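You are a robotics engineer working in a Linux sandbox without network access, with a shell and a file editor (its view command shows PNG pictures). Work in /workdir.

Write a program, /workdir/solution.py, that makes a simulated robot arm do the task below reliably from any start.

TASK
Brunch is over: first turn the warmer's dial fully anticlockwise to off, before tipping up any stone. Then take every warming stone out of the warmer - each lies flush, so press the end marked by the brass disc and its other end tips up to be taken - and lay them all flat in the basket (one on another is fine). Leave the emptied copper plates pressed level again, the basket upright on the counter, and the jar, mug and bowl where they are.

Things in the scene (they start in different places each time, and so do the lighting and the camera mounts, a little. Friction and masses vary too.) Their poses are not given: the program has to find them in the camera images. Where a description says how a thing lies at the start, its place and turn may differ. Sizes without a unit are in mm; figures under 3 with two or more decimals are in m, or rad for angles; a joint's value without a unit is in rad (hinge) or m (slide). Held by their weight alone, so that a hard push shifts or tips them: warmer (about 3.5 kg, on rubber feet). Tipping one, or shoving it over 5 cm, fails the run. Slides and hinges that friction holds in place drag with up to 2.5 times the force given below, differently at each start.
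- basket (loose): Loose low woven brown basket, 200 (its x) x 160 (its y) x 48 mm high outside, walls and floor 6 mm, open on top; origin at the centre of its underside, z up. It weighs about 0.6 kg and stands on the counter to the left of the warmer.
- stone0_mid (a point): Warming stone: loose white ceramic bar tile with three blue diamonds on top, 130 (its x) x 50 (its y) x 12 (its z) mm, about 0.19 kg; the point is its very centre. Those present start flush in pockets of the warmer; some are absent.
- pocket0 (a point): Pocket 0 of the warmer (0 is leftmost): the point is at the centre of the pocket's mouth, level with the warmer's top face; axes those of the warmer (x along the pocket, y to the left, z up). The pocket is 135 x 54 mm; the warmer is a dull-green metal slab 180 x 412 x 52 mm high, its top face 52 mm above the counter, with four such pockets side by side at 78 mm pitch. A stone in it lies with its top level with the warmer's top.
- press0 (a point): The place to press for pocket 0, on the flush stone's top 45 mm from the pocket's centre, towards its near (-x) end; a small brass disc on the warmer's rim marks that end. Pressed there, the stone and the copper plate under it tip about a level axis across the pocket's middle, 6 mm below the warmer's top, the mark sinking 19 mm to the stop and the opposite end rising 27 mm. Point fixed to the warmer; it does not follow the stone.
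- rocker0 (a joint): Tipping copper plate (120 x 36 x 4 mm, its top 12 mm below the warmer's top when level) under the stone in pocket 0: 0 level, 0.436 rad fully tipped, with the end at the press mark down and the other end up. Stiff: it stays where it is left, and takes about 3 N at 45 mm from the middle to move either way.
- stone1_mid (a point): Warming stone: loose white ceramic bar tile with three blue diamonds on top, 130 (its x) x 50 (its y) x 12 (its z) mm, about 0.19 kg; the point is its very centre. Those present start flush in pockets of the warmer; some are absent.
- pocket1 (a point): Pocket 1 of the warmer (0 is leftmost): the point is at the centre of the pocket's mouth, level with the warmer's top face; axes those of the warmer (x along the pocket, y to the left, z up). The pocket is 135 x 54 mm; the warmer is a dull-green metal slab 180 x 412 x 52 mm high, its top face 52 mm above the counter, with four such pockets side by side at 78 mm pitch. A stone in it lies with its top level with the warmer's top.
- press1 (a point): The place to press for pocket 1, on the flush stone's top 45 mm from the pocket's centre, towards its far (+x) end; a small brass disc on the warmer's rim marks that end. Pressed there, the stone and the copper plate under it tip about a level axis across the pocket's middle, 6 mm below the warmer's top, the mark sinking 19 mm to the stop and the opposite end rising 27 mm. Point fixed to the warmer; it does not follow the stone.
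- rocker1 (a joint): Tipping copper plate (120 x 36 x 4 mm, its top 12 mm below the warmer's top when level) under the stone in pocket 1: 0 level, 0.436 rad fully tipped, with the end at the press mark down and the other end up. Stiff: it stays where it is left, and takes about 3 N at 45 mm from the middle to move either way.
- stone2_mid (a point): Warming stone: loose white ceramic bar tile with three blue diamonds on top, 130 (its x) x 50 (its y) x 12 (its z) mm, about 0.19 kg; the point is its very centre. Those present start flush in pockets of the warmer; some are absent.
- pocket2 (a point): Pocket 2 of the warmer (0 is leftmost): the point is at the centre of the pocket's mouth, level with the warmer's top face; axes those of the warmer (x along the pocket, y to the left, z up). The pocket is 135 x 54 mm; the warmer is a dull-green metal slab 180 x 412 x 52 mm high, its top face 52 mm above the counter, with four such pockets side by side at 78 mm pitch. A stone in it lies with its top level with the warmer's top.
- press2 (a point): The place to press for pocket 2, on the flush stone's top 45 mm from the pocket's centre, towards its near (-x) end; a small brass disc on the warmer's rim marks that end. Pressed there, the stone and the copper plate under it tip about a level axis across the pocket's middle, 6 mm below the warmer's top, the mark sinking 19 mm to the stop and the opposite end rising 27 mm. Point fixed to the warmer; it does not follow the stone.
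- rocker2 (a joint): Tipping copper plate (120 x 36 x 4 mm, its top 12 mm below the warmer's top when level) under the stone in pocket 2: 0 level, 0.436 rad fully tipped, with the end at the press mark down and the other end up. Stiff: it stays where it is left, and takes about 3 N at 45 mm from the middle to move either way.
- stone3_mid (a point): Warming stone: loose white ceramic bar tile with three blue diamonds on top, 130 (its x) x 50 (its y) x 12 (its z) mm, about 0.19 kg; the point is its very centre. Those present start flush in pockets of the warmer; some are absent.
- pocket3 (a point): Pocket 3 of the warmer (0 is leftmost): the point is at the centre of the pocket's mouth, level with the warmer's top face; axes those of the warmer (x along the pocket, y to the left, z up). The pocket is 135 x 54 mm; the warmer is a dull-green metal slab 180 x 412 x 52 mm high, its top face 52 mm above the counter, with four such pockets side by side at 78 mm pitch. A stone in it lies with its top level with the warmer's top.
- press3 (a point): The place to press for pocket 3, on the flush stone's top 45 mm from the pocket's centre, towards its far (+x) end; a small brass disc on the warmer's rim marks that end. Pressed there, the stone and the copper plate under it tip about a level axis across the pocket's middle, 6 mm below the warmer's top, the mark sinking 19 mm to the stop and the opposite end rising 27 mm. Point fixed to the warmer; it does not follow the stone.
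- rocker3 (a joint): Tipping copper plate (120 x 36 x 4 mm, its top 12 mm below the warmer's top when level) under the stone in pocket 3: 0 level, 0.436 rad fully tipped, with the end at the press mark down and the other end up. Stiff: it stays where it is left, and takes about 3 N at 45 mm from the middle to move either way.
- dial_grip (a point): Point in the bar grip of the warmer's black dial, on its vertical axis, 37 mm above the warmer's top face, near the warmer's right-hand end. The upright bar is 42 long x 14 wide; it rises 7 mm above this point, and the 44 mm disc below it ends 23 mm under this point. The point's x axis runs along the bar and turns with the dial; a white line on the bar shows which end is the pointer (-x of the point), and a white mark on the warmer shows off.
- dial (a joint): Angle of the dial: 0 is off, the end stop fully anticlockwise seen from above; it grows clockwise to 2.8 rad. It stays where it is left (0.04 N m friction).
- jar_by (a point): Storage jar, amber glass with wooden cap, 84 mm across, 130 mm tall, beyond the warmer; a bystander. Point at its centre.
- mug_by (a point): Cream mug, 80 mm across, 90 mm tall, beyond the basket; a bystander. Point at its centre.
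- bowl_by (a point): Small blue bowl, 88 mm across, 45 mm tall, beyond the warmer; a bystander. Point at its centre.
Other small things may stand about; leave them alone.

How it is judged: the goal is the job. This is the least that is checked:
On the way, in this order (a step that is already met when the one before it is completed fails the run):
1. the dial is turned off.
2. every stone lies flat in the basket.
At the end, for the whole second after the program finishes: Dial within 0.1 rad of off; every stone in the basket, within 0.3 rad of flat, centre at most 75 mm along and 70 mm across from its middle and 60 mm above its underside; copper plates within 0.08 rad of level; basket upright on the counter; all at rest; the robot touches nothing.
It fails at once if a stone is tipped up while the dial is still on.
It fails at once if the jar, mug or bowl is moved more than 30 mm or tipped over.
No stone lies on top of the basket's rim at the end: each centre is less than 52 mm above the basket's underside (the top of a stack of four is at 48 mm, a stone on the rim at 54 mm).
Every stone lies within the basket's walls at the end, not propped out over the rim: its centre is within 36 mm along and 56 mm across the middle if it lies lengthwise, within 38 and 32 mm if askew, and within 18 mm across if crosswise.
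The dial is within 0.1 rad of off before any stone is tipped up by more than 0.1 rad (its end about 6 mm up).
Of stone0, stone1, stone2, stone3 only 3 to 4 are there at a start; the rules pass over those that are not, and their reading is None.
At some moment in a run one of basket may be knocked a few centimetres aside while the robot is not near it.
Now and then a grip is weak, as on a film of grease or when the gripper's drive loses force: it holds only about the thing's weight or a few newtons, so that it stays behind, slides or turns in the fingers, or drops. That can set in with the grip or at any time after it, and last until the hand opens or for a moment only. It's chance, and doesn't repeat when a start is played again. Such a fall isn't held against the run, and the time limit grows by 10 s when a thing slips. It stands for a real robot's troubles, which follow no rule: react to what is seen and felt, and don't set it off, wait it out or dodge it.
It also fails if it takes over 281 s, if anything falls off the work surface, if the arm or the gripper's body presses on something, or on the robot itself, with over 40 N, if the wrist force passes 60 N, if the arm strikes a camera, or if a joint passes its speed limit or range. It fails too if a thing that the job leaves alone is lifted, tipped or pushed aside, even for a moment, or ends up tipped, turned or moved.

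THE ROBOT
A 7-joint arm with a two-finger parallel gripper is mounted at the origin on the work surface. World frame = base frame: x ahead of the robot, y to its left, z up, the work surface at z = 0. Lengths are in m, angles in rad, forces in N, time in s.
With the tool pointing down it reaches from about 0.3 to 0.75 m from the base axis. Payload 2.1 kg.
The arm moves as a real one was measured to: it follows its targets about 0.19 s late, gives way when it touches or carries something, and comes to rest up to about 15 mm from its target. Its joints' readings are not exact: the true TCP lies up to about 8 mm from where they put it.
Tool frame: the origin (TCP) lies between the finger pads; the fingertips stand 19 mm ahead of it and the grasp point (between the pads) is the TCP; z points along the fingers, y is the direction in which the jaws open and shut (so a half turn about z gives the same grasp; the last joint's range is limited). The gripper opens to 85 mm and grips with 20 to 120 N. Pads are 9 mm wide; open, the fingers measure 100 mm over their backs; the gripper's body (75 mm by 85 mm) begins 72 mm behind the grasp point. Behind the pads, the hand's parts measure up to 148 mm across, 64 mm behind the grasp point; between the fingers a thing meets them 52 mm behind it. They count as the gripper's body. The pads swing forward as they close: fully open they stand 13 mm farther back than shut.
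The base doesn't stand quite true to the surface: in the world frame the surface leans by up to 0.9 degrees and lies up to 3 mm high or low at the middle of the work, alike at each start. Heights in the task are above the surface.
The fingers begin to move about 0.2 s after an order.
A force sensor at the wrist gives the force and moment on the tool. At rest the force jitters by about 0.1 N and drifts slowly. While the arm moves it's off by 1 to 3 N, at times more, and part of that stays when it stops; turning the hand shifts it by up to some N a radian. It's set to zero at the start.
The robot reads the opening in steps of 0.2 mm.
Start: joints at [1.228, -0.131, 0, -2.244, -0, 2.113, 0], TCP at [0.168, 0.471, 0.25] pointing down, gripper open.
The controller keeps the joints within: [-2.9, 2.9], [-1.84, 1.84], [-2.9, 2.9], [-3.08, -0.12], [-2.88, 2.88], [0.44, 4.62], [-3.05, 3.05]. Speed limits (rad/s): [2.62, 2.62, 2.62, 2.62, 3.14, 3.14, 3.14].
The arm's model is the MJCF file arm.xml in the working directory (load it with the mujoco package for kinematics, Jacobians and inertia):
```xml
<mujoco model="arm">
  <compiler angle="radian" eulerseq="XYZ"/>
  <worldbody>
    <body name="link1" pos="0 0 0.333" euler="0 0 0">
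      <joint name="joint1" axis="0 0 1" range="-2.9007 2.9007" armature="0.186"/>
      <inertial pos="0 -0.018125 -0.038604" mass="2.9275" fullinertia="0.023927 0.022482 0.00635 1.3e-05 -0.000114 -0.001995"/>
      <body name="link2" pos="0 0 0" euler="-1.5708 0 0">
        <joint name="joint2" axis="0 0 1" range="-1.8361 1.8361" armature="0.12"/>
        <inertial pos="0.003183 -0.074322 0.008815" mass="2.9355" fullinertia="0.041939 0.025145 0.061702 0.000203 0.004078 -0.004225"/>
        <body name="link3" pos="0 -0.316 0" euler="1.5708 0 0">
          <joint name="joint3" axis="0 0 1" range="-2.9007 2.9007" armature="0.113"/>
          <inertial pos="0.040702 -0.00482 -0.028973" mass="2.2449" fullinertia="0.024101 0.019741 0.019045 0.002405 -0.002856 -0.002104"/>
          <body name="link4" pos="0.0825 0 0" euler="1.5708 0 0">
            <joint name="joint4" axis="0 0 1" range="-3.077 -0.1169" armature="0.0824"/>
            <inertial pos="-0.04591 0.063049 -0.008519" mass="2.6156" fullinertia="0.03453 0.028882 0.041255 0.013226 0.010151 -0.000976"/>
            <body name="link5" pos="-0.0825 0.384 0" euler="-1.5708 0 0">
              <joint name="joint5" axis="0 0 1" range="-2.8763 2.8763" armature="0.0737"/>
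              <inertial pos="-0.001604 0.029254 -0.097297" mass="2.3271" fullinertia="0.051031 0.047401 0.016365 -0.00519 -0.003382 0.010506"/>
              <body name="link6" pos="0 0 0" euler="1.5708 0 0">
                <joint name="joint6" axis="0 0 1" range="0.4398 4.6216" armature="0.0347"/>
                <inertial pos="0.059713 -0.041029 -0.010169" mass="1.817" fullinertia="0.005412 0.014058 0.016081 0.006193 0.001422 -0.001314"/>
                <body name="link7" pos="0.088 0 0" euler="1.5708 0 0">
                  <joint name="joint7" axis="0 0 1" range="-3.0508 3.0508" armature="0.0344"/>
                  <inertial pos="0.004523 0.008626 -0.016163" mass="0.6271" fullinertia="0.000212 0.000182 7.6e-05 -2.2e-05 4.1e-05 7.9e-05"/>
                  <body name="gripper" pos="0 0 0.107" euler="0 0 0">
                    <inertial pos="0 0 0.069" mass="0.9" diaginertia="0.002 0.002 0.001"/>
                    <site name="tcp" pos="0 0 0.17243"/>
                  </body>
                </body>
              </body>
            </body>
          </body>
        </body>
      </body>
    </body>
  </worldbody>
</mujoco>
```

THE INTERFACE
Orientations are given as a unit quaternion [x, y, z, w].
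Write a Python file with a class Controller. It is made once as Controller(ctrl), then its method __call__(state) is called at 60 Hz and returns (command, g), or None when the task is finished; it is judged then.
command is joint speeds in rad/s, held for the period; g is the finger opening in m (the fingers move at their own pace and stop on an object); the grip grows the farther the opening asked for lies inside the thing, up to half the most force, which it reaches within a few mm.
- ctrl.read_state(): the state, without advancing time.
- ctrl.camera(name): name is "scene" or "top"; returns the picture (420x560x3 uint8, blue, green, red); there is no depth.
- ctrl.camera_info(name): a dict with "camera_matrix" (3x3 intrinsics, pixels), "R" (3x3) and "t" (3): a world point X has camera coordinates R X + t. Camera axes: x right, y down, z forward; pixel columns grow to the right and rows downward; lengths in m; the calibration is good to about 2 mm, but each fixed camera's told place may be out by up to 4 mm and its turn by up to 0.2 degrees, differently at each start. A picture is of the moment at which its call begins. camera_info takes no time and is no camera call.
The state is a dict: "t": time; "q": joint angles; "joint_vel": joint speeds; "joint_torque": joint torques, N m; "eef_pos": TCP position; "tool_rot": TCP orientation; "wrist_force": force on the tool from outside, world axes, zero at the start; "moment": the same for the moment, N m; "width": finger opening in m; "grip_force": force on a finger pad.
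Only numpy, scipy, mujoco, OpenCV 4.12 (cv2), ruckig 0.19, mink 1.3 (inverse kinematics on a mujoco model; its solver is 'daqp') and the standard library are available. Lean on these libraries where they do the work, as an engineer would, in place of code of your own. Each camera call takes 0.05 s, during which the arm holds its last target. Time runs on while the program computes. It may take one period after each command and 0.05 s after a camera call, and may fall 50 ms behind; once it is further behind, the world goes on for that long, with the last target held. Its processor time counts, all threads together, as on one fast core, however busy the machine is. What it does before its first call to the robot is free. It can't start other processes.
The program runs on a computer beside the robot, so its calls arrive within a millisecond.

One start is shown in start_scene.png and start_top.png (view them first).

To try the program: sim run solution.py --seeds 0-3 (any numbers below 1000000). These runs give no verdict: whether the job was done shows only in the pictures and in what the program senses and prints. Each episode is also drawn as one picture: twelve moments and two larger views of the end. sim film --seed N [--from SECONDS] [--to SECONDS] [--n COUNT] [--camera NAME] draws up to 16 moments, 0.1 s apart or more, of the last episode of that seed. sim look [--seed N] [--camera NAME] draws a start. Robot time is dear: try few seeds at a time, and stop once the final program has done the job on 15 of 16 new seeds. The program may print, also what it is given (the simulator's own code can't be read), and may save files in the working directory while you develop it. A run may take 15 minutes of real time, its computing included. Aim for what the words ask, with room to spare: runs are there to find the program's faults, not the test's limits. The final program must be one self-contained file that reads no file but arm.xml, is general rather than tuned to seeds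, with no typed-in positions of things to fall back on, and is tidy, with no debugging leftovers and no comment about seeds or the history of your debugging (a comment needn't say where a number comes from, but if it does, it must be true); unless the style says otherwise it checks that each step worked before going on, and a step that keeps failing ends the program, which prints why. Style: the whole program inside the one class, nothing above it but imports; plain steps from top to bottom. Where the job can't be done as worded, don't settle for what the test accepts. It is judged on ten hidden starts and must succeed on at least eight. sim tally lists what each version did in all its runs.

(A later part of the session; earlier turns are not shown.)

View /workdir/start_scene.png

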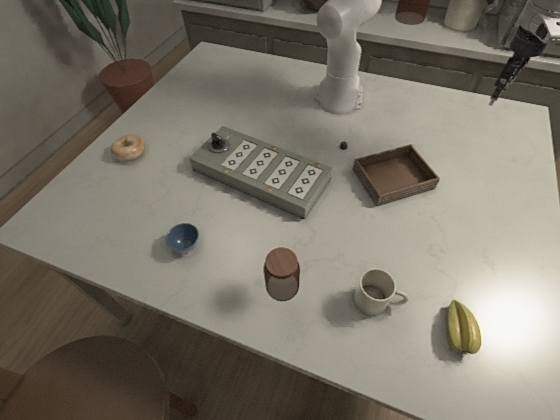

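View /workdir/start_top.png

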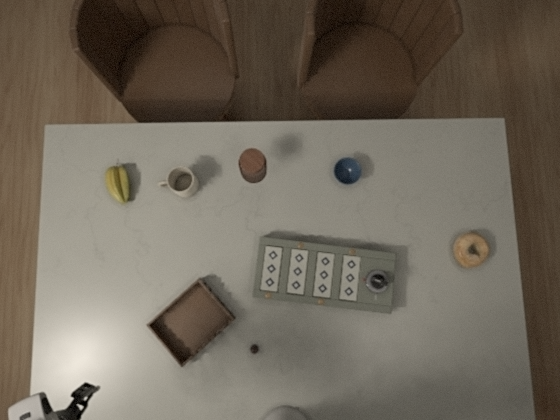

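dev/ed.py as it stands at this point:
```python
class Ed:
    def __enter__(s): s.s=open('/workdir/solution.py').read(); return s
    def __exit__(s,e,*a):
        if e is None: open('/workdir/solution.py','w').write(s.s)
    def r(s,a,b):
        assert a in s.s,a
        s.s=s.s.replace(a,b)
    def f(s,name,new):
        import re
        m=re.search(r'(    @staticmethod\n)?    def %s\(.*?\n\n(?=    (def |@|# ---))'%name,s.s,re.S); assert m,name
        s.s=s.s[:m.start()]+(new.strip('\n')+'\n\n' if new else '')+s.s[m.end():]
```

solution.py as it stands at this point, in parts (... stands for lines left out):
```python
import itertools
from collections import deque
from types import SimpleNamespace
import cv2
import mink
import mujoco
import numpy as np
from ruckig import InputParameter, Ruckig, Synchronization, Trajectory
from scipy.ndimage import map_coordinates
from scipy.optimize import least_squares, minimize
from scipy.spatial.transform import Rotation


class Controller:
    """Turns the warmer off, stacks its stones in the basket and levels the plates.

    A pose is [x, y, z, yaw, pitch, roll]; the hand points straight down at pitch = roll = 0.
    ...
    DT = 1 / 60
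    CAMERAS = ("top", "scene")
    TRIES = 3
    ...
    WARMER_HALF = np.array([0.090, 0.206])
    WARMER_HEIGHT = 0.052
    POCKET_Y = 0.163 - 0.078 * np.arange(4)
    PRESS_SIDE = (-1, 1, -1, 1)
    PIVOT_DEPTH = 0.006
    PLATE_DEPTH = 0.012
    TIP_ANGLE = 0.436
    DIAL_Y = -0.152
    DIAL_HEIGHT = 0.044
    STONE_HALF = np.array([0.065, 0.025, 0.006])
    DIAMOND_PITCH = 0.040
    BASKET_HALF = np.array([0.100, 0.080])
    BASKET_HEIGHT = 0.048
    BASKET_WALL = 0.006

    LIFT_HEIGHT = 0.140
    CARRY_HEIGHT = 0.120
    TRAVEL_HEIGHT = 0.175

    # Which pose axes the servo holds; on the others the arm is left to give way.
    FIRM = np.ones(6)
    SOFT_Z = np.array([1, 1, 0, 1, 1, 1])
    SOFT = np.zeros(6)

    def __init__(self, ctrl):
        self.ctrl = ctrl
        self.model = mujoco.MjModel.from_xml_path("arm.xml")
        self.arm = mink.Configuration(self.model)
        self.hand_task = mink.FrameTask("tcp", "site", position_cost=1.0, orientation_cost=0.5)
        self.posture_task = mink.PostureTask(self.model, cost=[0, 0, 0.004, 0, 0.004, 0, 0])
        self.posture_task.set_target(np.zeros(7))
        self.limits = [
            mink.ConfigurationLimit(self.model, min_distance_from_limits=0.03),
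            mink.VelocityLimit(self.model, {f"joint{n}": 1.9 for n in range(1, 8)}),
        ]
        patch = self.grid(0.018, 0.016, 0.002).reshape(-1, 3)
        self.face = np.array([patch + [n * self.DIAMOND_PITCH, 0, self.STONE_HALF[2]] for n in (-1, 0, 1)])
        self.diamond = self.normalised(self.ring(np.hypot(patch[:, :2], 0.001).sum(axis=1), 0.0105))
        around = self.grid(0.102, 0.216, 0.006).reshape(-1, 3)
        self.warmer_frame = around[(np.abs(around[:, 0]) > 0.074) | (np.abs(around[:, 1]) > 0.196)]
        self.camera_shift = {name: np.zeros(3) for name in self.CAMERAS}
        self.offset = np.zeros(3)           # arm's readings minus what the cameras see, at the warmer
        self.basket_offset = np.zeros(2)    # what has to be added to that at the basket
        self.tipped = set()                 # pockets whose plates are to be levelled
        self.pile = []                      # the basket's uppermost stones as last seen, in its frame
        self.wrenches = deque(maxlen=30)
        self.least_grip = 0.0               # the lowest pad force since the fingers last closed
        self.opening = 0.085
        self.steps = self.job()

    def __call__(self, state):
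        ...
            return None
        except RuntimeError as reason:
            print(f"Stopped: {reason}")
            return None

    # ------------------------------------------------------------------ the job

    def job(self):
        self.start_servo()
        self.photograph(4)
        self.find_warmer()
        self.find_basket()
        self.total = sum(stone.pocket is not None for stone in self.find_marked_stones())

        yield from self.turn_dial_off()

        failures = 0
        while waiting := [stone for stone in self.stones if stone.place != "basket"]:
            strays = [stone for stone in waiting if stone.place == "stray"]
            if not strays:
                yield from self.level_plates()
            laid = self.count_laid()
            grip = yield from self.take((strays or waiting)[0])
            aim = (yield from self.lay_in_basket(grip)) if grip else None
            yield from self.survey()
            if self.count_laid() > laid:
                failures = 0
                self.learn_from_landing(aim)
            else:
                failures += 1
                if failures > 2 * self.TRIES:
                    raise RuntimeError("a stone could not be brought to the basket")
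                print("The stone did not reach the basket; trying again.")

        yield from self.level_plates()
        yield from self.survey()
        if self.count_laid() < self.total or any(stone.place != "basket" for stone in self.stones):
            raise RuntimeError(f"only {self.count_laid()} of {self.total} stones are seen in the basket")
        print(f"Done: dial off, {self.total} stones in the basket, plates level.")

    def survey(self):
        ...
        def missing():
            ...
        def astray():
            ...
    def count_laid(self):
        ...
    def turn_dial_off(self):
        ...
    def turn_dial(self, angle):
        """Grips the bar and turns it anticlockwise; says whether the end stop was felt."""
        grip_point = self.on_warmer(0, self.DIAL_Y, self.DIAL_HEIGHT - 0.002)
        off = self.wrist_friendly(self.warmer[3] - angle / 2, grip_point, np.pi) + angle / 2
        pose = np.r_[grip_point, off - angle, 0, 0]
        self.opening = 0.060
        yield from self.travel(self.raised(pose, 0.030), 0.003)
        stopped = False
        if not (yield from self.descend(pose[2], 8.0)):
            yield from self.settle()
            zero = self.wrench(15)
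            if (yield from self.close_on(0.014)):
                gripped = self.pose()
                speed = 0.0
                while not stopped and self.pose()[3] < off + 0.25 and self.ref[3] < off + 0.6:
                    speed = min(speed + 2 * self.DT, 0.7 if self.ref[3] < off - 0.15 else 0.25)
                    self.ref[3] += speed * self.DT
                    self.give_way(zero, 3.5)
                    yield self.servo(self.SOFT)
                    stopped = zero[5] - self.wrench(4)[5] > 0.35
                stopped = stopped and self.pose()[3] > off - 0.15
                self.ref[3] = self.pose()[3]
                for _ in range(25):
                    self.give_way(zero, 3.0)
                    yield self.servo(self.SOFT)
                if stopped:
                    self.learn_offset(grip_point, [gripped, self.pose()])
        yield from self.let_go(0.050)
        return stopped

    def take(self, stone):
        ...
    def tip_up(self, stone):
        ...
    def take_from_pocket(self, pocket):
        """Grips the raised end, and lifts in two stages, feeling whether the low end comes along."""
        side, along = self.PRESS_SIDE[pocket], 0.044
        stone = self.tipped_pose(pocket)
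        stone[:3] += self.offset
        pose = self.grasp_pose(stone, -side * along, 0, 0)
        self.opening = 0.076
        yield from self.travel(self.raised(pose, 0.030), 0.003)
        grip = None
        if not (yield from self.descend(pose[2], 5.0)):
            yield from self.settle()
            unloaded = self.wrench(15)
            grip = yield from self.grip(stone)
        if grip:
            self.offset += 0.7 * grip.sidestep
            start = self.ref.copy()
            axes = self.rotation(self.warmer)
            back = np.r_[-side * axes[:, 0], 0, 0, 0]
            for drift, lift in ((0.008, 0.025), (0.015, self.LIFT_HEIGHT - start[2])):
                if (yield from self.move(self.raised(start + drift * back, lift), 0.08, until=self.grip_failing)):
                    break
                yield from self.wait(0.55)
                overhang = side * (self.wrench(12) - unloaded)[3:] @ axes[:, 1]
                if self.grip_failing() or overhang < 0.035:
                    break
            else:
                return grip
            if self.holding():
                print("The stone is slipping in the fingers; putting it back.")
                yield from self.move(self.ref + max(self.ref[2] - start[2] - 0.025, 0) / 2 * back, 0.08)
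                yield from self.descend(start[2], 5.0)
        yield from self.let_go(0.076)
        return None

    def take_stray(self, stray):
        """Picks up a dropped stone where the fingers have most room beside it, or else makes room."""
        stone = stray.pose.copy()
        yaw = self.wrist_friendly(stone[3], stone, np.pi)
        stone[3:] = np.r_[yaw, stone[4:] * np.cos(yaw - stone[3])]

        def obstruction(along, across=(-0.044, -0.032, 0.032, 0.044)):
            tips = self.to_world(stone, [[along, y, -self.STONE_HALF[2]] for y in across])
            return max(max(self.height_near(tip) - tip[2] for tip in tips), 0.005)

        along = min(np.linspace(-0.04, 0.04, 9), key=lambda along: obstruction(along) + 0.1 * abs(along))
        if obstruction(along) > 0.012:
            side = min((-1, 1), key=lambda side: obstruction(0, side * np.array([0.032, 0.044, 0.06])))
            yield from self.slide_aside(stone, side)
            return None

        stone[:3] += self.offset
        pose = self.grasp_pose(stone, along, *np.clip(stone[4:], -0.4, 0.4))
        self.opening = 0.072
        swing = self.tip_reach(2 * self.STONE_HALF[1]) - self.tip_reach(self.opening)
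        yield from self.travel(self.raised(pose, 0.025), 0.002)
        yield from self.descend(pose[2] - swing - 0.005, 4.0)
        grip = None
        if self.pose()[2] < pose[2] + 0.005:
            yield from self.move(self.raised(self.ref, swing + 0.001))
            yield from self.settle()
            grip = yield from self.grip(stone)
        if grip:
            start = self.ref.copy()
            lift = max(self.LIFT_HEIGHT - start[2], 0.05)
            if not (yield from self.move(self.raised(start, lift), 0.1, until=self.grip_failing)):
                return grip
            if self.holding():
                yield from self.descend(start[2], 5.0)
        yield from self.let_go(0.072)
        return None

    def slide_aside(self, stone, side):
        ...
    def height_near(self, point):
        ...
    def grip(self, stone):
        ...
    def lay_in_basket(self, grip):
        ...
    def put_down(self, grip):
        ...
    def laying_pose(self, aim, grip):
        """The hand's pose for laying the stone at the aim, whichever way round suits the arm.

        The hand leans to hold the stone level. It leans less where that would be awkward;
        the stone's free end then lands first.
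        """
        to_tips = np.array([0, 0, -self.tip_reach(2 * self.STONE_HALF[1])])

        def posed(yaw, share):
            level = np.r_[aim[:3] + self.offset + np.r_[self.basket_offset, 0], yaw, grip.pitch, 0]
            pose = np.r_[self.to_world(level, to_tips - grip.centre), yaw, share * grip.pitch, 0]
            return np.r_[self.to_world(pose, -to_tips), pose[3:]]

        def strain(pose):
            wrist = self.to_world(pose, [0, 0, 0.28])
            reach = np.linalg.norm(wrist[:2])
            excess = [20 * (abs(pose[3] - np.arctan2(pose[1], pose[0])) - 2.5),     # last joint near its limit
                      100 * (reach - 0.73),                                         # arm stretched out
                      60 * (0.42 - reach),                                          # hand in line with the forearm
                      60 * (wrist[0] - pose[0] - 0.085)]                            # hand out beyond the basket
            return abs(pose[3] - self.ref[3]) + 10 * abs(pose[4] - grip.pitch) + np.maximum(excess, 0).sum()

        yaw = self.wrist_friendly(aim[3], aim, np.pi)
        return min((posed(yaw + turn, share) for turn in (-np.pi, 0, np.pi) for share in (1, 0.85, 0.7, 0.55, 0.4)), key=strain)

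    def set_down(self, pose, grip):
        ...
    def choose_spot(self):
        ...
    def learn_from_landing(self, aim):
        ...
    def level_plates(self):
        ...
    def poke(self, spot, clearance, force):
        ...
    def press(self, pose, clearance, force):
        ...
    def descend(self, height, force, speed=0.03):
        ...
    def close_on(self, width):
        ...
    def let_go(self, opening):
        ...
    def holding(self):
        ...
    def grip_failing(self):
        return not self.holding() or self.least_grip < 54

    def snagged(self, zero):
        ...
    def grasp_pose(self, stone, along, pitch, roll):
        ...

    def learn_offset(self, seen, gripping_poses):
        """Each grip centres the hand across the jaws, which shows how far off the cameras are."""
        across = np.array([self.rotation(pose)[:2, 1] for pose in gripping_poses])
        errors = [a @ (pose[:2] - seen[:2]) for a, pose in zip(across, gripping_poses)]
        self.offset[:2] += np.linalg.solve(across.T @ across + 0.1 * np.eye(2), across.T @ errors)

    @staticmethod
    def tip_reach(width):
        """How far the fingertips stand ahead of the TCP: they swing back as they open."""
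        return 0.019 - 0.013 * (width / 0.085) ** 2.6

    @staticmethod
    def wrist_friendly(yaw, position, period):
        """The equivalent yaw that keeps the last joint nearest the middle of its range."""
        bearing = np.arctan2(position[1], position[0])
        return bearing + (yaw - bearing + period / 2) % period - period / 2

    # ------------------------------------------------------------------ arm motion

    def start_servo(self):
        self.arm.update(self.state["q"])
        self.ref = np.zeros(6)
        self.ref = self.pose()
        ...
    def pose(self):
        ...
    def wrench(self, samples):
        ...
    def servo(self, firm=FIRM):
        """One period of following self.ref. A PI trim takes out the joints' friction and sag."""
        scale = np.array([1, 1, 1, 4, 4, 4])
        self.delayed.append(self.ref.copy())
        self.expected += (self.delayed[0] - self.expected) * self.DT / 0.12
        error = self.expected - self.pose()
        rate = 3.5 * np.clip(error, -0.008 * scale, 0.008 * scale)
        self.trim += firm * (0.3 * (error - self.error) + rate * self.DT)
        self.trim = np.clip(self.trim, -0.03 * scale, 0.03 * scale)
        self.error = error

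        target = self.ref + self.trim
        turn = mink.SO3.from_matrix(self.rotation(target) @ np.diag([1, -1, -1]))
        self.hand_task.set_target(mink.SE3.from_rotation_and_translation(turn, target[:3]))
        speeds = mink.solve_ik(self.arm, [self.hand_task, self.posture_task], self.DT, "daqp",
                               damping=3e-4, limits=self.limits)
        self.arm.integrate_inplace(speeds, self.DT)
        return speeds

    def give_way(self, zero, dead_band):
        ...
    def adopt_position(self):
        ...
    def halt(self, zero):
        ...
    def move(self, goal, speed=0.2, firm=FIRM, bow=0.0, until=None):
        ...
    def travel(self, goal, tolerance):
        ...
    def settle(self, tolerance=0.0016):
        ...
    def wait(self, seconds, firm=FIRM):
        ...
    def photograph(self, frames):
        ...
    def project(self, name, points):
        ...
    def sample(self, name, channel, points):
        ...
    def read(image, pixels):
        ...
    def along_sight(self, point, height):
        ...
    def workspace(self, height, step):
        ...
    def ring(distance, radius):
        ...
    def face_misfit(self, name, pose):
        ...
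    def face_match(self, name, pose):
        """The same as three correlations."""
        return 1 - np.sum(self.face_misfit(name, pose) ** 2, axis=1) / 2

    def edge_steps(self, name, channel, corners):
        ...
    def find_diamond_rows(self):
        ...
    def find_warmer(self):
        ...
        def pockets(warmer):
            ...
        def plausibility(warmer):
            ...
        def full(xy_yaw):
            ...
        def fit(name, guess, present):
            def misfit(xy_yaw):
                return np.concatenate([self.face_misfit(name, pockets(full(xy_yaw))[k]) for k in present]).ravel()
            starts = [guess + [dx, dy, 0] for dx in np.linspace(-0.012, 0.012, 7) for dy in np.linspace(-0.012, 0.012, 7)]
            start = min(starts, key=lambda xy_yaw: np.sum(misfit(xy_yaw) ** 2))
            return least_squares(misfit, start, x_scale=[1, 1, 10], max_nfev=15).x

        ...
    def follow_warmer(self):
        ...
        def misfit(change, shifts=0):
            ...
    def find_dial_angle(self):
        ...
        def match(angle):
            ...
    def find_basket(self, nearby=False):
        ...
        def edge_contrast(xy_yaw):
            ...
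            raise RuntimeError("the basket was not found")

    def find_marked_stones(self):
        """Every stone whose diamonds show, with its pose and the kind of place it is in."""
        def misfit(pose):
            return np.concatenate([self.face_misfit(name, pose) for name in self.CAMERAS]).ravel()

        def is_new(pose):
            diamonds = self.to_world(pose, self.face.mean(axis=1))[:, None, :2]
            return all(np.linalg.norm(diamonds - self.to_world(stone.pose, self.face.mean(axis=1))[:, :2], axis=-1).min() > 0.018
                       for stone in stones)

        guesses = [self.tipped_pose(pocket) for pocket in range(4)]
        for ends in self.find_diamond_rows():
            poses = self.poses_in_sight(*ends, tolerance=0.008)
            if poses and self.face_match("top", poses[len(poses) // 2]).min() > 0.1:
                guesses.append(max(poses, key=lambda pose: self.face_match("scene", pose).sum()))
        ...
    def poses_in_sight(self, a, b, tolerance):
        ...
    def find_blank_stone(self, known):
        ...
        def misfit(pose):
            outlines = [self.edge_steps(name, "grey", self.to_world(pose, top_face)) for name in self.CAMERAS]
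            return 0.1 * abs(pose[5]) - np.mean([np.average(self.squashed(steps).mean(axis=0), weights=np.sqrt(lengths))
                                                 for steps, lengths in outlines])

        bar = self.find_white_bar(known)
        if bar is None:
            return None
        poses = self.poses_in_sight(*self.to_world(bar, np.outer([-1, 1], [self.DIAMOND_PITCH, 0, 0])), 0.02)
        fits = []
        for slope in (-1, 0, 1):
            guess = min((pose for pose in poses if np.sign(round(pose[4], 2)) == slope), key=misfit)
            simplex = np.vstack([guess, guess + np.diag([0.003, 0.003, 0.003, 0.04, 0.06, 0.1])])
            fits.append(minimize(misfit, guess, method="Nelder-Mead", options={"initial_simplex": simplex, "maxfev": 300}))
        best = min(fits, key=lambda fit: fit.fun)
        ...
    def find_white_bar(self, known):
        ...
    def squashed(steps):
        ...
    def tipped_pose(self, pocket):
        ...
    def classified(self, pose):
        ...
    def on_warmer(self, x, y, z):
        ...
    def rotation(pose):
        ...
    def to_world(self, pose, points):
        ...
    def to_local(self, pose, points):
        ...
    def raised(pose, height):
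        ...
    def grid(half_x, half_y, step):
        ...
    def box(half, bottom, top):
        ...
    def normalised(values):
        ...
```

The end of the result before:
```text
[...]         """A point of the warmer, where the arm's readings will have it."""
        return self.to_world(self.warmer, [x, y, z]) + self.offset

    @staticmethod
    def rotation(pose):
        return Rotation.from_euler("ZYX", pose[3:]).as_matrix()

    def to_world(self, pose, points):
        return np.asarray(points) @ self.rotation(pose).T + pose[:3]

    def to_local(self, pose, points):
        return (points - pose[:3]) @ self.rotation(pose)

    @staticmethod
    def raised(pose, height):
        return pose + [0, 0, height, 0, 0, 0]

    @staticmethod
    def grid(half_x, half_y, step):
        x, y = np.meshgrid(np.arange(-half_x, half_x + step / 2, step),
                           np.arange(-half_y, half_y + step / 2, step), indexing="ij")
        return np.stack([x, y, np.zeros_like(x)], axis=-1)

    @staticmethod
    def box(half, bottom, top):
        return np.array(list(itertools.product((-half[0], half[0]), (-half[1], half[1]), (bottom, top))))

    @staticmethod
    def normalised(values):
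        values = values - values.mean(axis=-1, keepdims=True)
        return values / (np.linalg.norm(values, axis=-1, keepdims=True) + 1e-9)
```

```bash
cd /workdir/dev; python - <<'E'
from ed import Ed
import re
with Ed() as e:
    e.f('wrist_friendly','''
    @staticmethod
    def nearest_half_turn(yaw, direction):
        """Of the yaws half a turn apart, the one nearest a direction."""
        bearing = np.arctan2(direction[1], direction[0])
        return bearing + (yaw - bearing + np.pi / 2) % np.pi - np.pi / 2
''')
    e.s=re.sub(r'self\.wrist_friendly\((.*?), np\.pi\)',r'self.nearest_half_turn(\1)',e.s)
    e.r('''        return min((posed(yaw + turn, share) for turn in (-np.pi, 0, np.pi) for share in (1, 0.85, 0.7, 0.55, 0.4)), key=strain)''',
'''        options = itertools.product((yaw - np.pi, yaw, yaw + np.pi), (1, 0.85, 0.7, 0.55, 0.4))
        return min((posed(*option) for option in options), key=strain)''')
    e.r('''            starts = [guess + [dx, dy, 0] for dx in np.linspace(-0.012, 0.012, 7) for dy in np.linspace(-0.012, 0.012, 7)]
''','''            starts = guess + self.grid(0.012, 0.012, 0.004).reshape(-1, 3)
''')
    e.r('''        def is_new(pose):
            diamonds = self.to_world(pose, self.face.mean(axis=1))[:, None, :2]
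            return all(np.linalg.norm(diamonds - self.to_world(stone.pose, self.face.mean(axis=1))[:, :2], axis=-1).min() > 0.018
                       for stone in stones)
''','''        def diamonds(pose):
            return self.to_world(pose, self.face.mean(axis=1))[:, :2]

        def is_new(pose):
            return all(cdist(diamonds(pose), diamonds(stone.pose)).min() > 0.018 for stone in stones)
''')
    e.r('from scipy.spatial.transform','from scipy.spatial.distance import cdist\nfrom scipy.spatial.transform')
    e.r('''            fits.append(minimize(misfit, guess, method="Nelder-Mead", options={"initial_simplex": simplex, "maxfev": 300}))''',
'''            fits.append(minimize(misfit, guess, method="Nelder-Mead",
                                 options={"initial_simplex": simplex, "maxfev": 300}))''')
    e.r('self.least_grip < 54','self.least_grip < self.FIRM_GRIP')
    e.r('''    TRAVEL_HEIGHT = 0.175
''','''    TRAVEL_HEIGHT = 0.175
    FIRM_GRIP = 54.0        # pad force below which a stone may turn or slide
''')
    e.r('''                overhang = side *''','''                # A stone held clear hangs out to one side and so puts a moment on the wrist.
                overhang = side *''')
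    e.r('''        patch = self.grid(0.018, 0.016, 0.002).reshape(-1, 3)
''','''        # Points to look at: around a stone's three diamonds, and along the warmer's edges.
        patch = self.grid(0.018, 0.016, 0.002).reshape(-1, 3)
''')
    e.r('''        self.camera_shift = {name: np.zeros(3)''','''
        self.camera_shift = {name: np.zeros(3)''')
    e.r('''        self.delayed.append(self.ref.copy())
''','''        self.delayed.append(self.ref.copy())        # the arm's usual lag doesn't count as an error
''')
    e.r('"""The same as three correlations."""','"""How well the picture correlates with each of the three diamonds of a stone at that pose."""')
    e.r('''    def job(self):
''','''    def job(self):
        """Look, turn the dial off, move the stones one by one, level the last plate, look again."""
''')
E
cd ..; awk 'length>120{print FNR}' solution.py; grep -n 'wrist_friendly\|nearest_half' solution.py; sim run solution.py --seeds 100-107
```

```text
166:        off = self.nearest_half_turn(self.warmer[3] - angle / 2, grip_point) + angle / 2
255:        yaw = self.nearest_half_turn(stone[3], stone)
293:        pose = np.r_[top + [0, 0, self.tip_reach(0)], self.nearest_half_turn(stone[3] + np.pi / 2, top), 0, 0]
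379:        yaw = self.nearest_half_turn(aim[3], aim)
517:    def nearest_half_turn(yaw, direction):
730:            yaw = self.nearest_half_turn(np.arctan2(*(b - a)[1::-1]), [1, 0])
seed 100: ran (170.12 s, 4.06 s of it while the program computed)
  peaks (forces smoothed over 0.04 s; joint_speed as a share of its limit): {'wrist_N': 20.25, 'joint_speed': 0.55}
  printed:
    The stone is slipping in the fingers; putting it back.
    The stone did not reach the basket; trying again.
    Done: dial off, 4 stones in the basket, plates level.
seed 101: ran (157.35 s, 3.87 s of it while the program computed)
  peaks (forces smoothed over 0.04 s; joint_speed as a share of its limit): {'wrist_N': 19.03, 'joint_speed': 0.58}
  printed:
    Done: dial off, 4 stones in the basket, plates level.
seed 102: ran (120.42 s, 2.91 s of it while the program computed)
  peaks (forces smoothed over 0.04 s; joint_speed as a share of its limit): {'wrist_N': 17.56, 'joint_speed': 0.6}
  printed:
    Done: dial off, 3 stones in the basket, plates level.
seed 103: ran (177.95 s, 4.82 s of it while the program computed)
  peaks (forces smoothed over 0.04 s; joint_speed as a share of its limit): {'wrist_N': 20.11, 'joint_speed': 0.59}
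  printed:
    The stone is slipping in the fingers; putting it back.
    The stone did not reach the basket; trying again.
    Done: dial off, 4 stones in the basket, plates level.
seed 104: ran (162.99 s, 3.56 s of it while the program computed)
  peaks (forces smoothed over 0.04 s; joint_speed as a share of its limit): {'wrist_N': 20.28, 'joint_speed': 0.57}
  printed:
    Done: dial off, 4 stones in the basket, plates level.
seed 105: ran (172.36 s, 4.24 s of it while the program computed)
  peaks (forces smoothed over 0.04 s; joint_speed as a share of its limit): {'wrist_N': 18.58, 'joint_speed': 0.47}
  printed:
    The stone is slipping in the fingers; putting it back.
    The stone did not reach the basket; trying again.
    Done: dial off, 4 stones in the basket, plates level.
seed 106: ran (68.18 s, 1.83 s of it while the program computed)
  peaks (forces smoothed over 0.04 s; joint_speed as a share of its limit): {'wrist_N': 25.99, 'joint_speed': 0.7}
  printed:
    Stopped: plate 0 could not be pressed level
seed 107: ran (171.07 s, 3.95 s of it while the program computed)
  peaks (forces smoothed over 0.04 s; joint_speed as a share of its limit): {'wrist_N': 19.19, 'joint_speed': 0.6}
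  printed:
    The stone is slipping in the fingers; putting it back.
    The stone did not reach the basket; trying again.
    Done: dial off, 4 stones in the basket, plates level.
seed 100 drawn, picture: /workdir/pics/film_47_100.png
seed 101 drawn, picture: /workdir/pics/film_47_101.png
seed 102 drawn, picture: /workdir/pics/film_47_102.png
seed 103 drawn, picture: /workdir/pics/film_47_103.png
seed 104 drawn, picture: /workdir/pics/film_47_104.png
seed 105 drawn, picture: /workdir/pics/film_47_105.png
seed 106 drawn, picture: /workdir/pics/film_47_106.png
seed 107 drawn, picture: /workdir/pics/film_47_107.png
8 run
```

View /workdir/pics/film_47_106.png

```bash
cd /workdir; sim film --seed 106 --from 22 --to 52 --n 16 --camera scene; sim tally | tail -4
```

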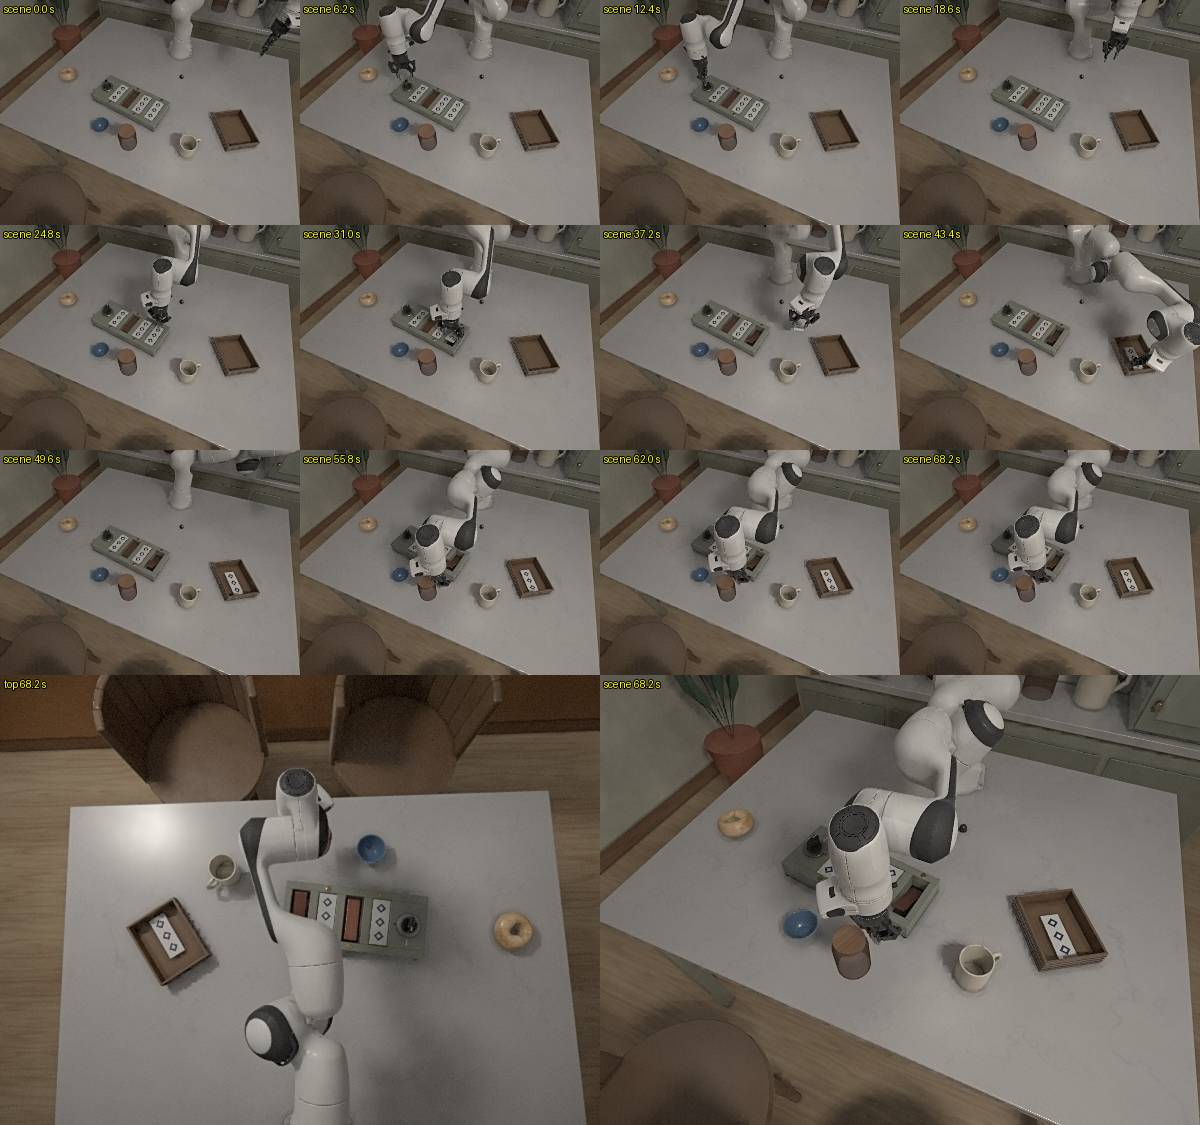

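```text
picture: /workdir/pics/part_1_106.png
version 8, dev/logged.py: 4 runs, on seeds 12-15; peak wrist force 19 N, highest fall 8 mm, largest shift of a thing to be left alone 0 mm
version 9, dev/logged.py: 4 runs, on seeds 12,15-17; peak wrist force 33 N, highest fall 58 mm, largest shift of a thing to be left alone 0 mm
version 10, dev/logged.py: 2 runs, on seeds 9,17; peak wrist force 20 N, highest fall 1 mm, largest shift of a thing to be left alone 0 mm
version 11, solution.py as it stands: 8 runs, on seeds 100-107; peak wrist force 26 N, highest fall 1 mm, largest shift of a thing to be left alone 11 mm
```

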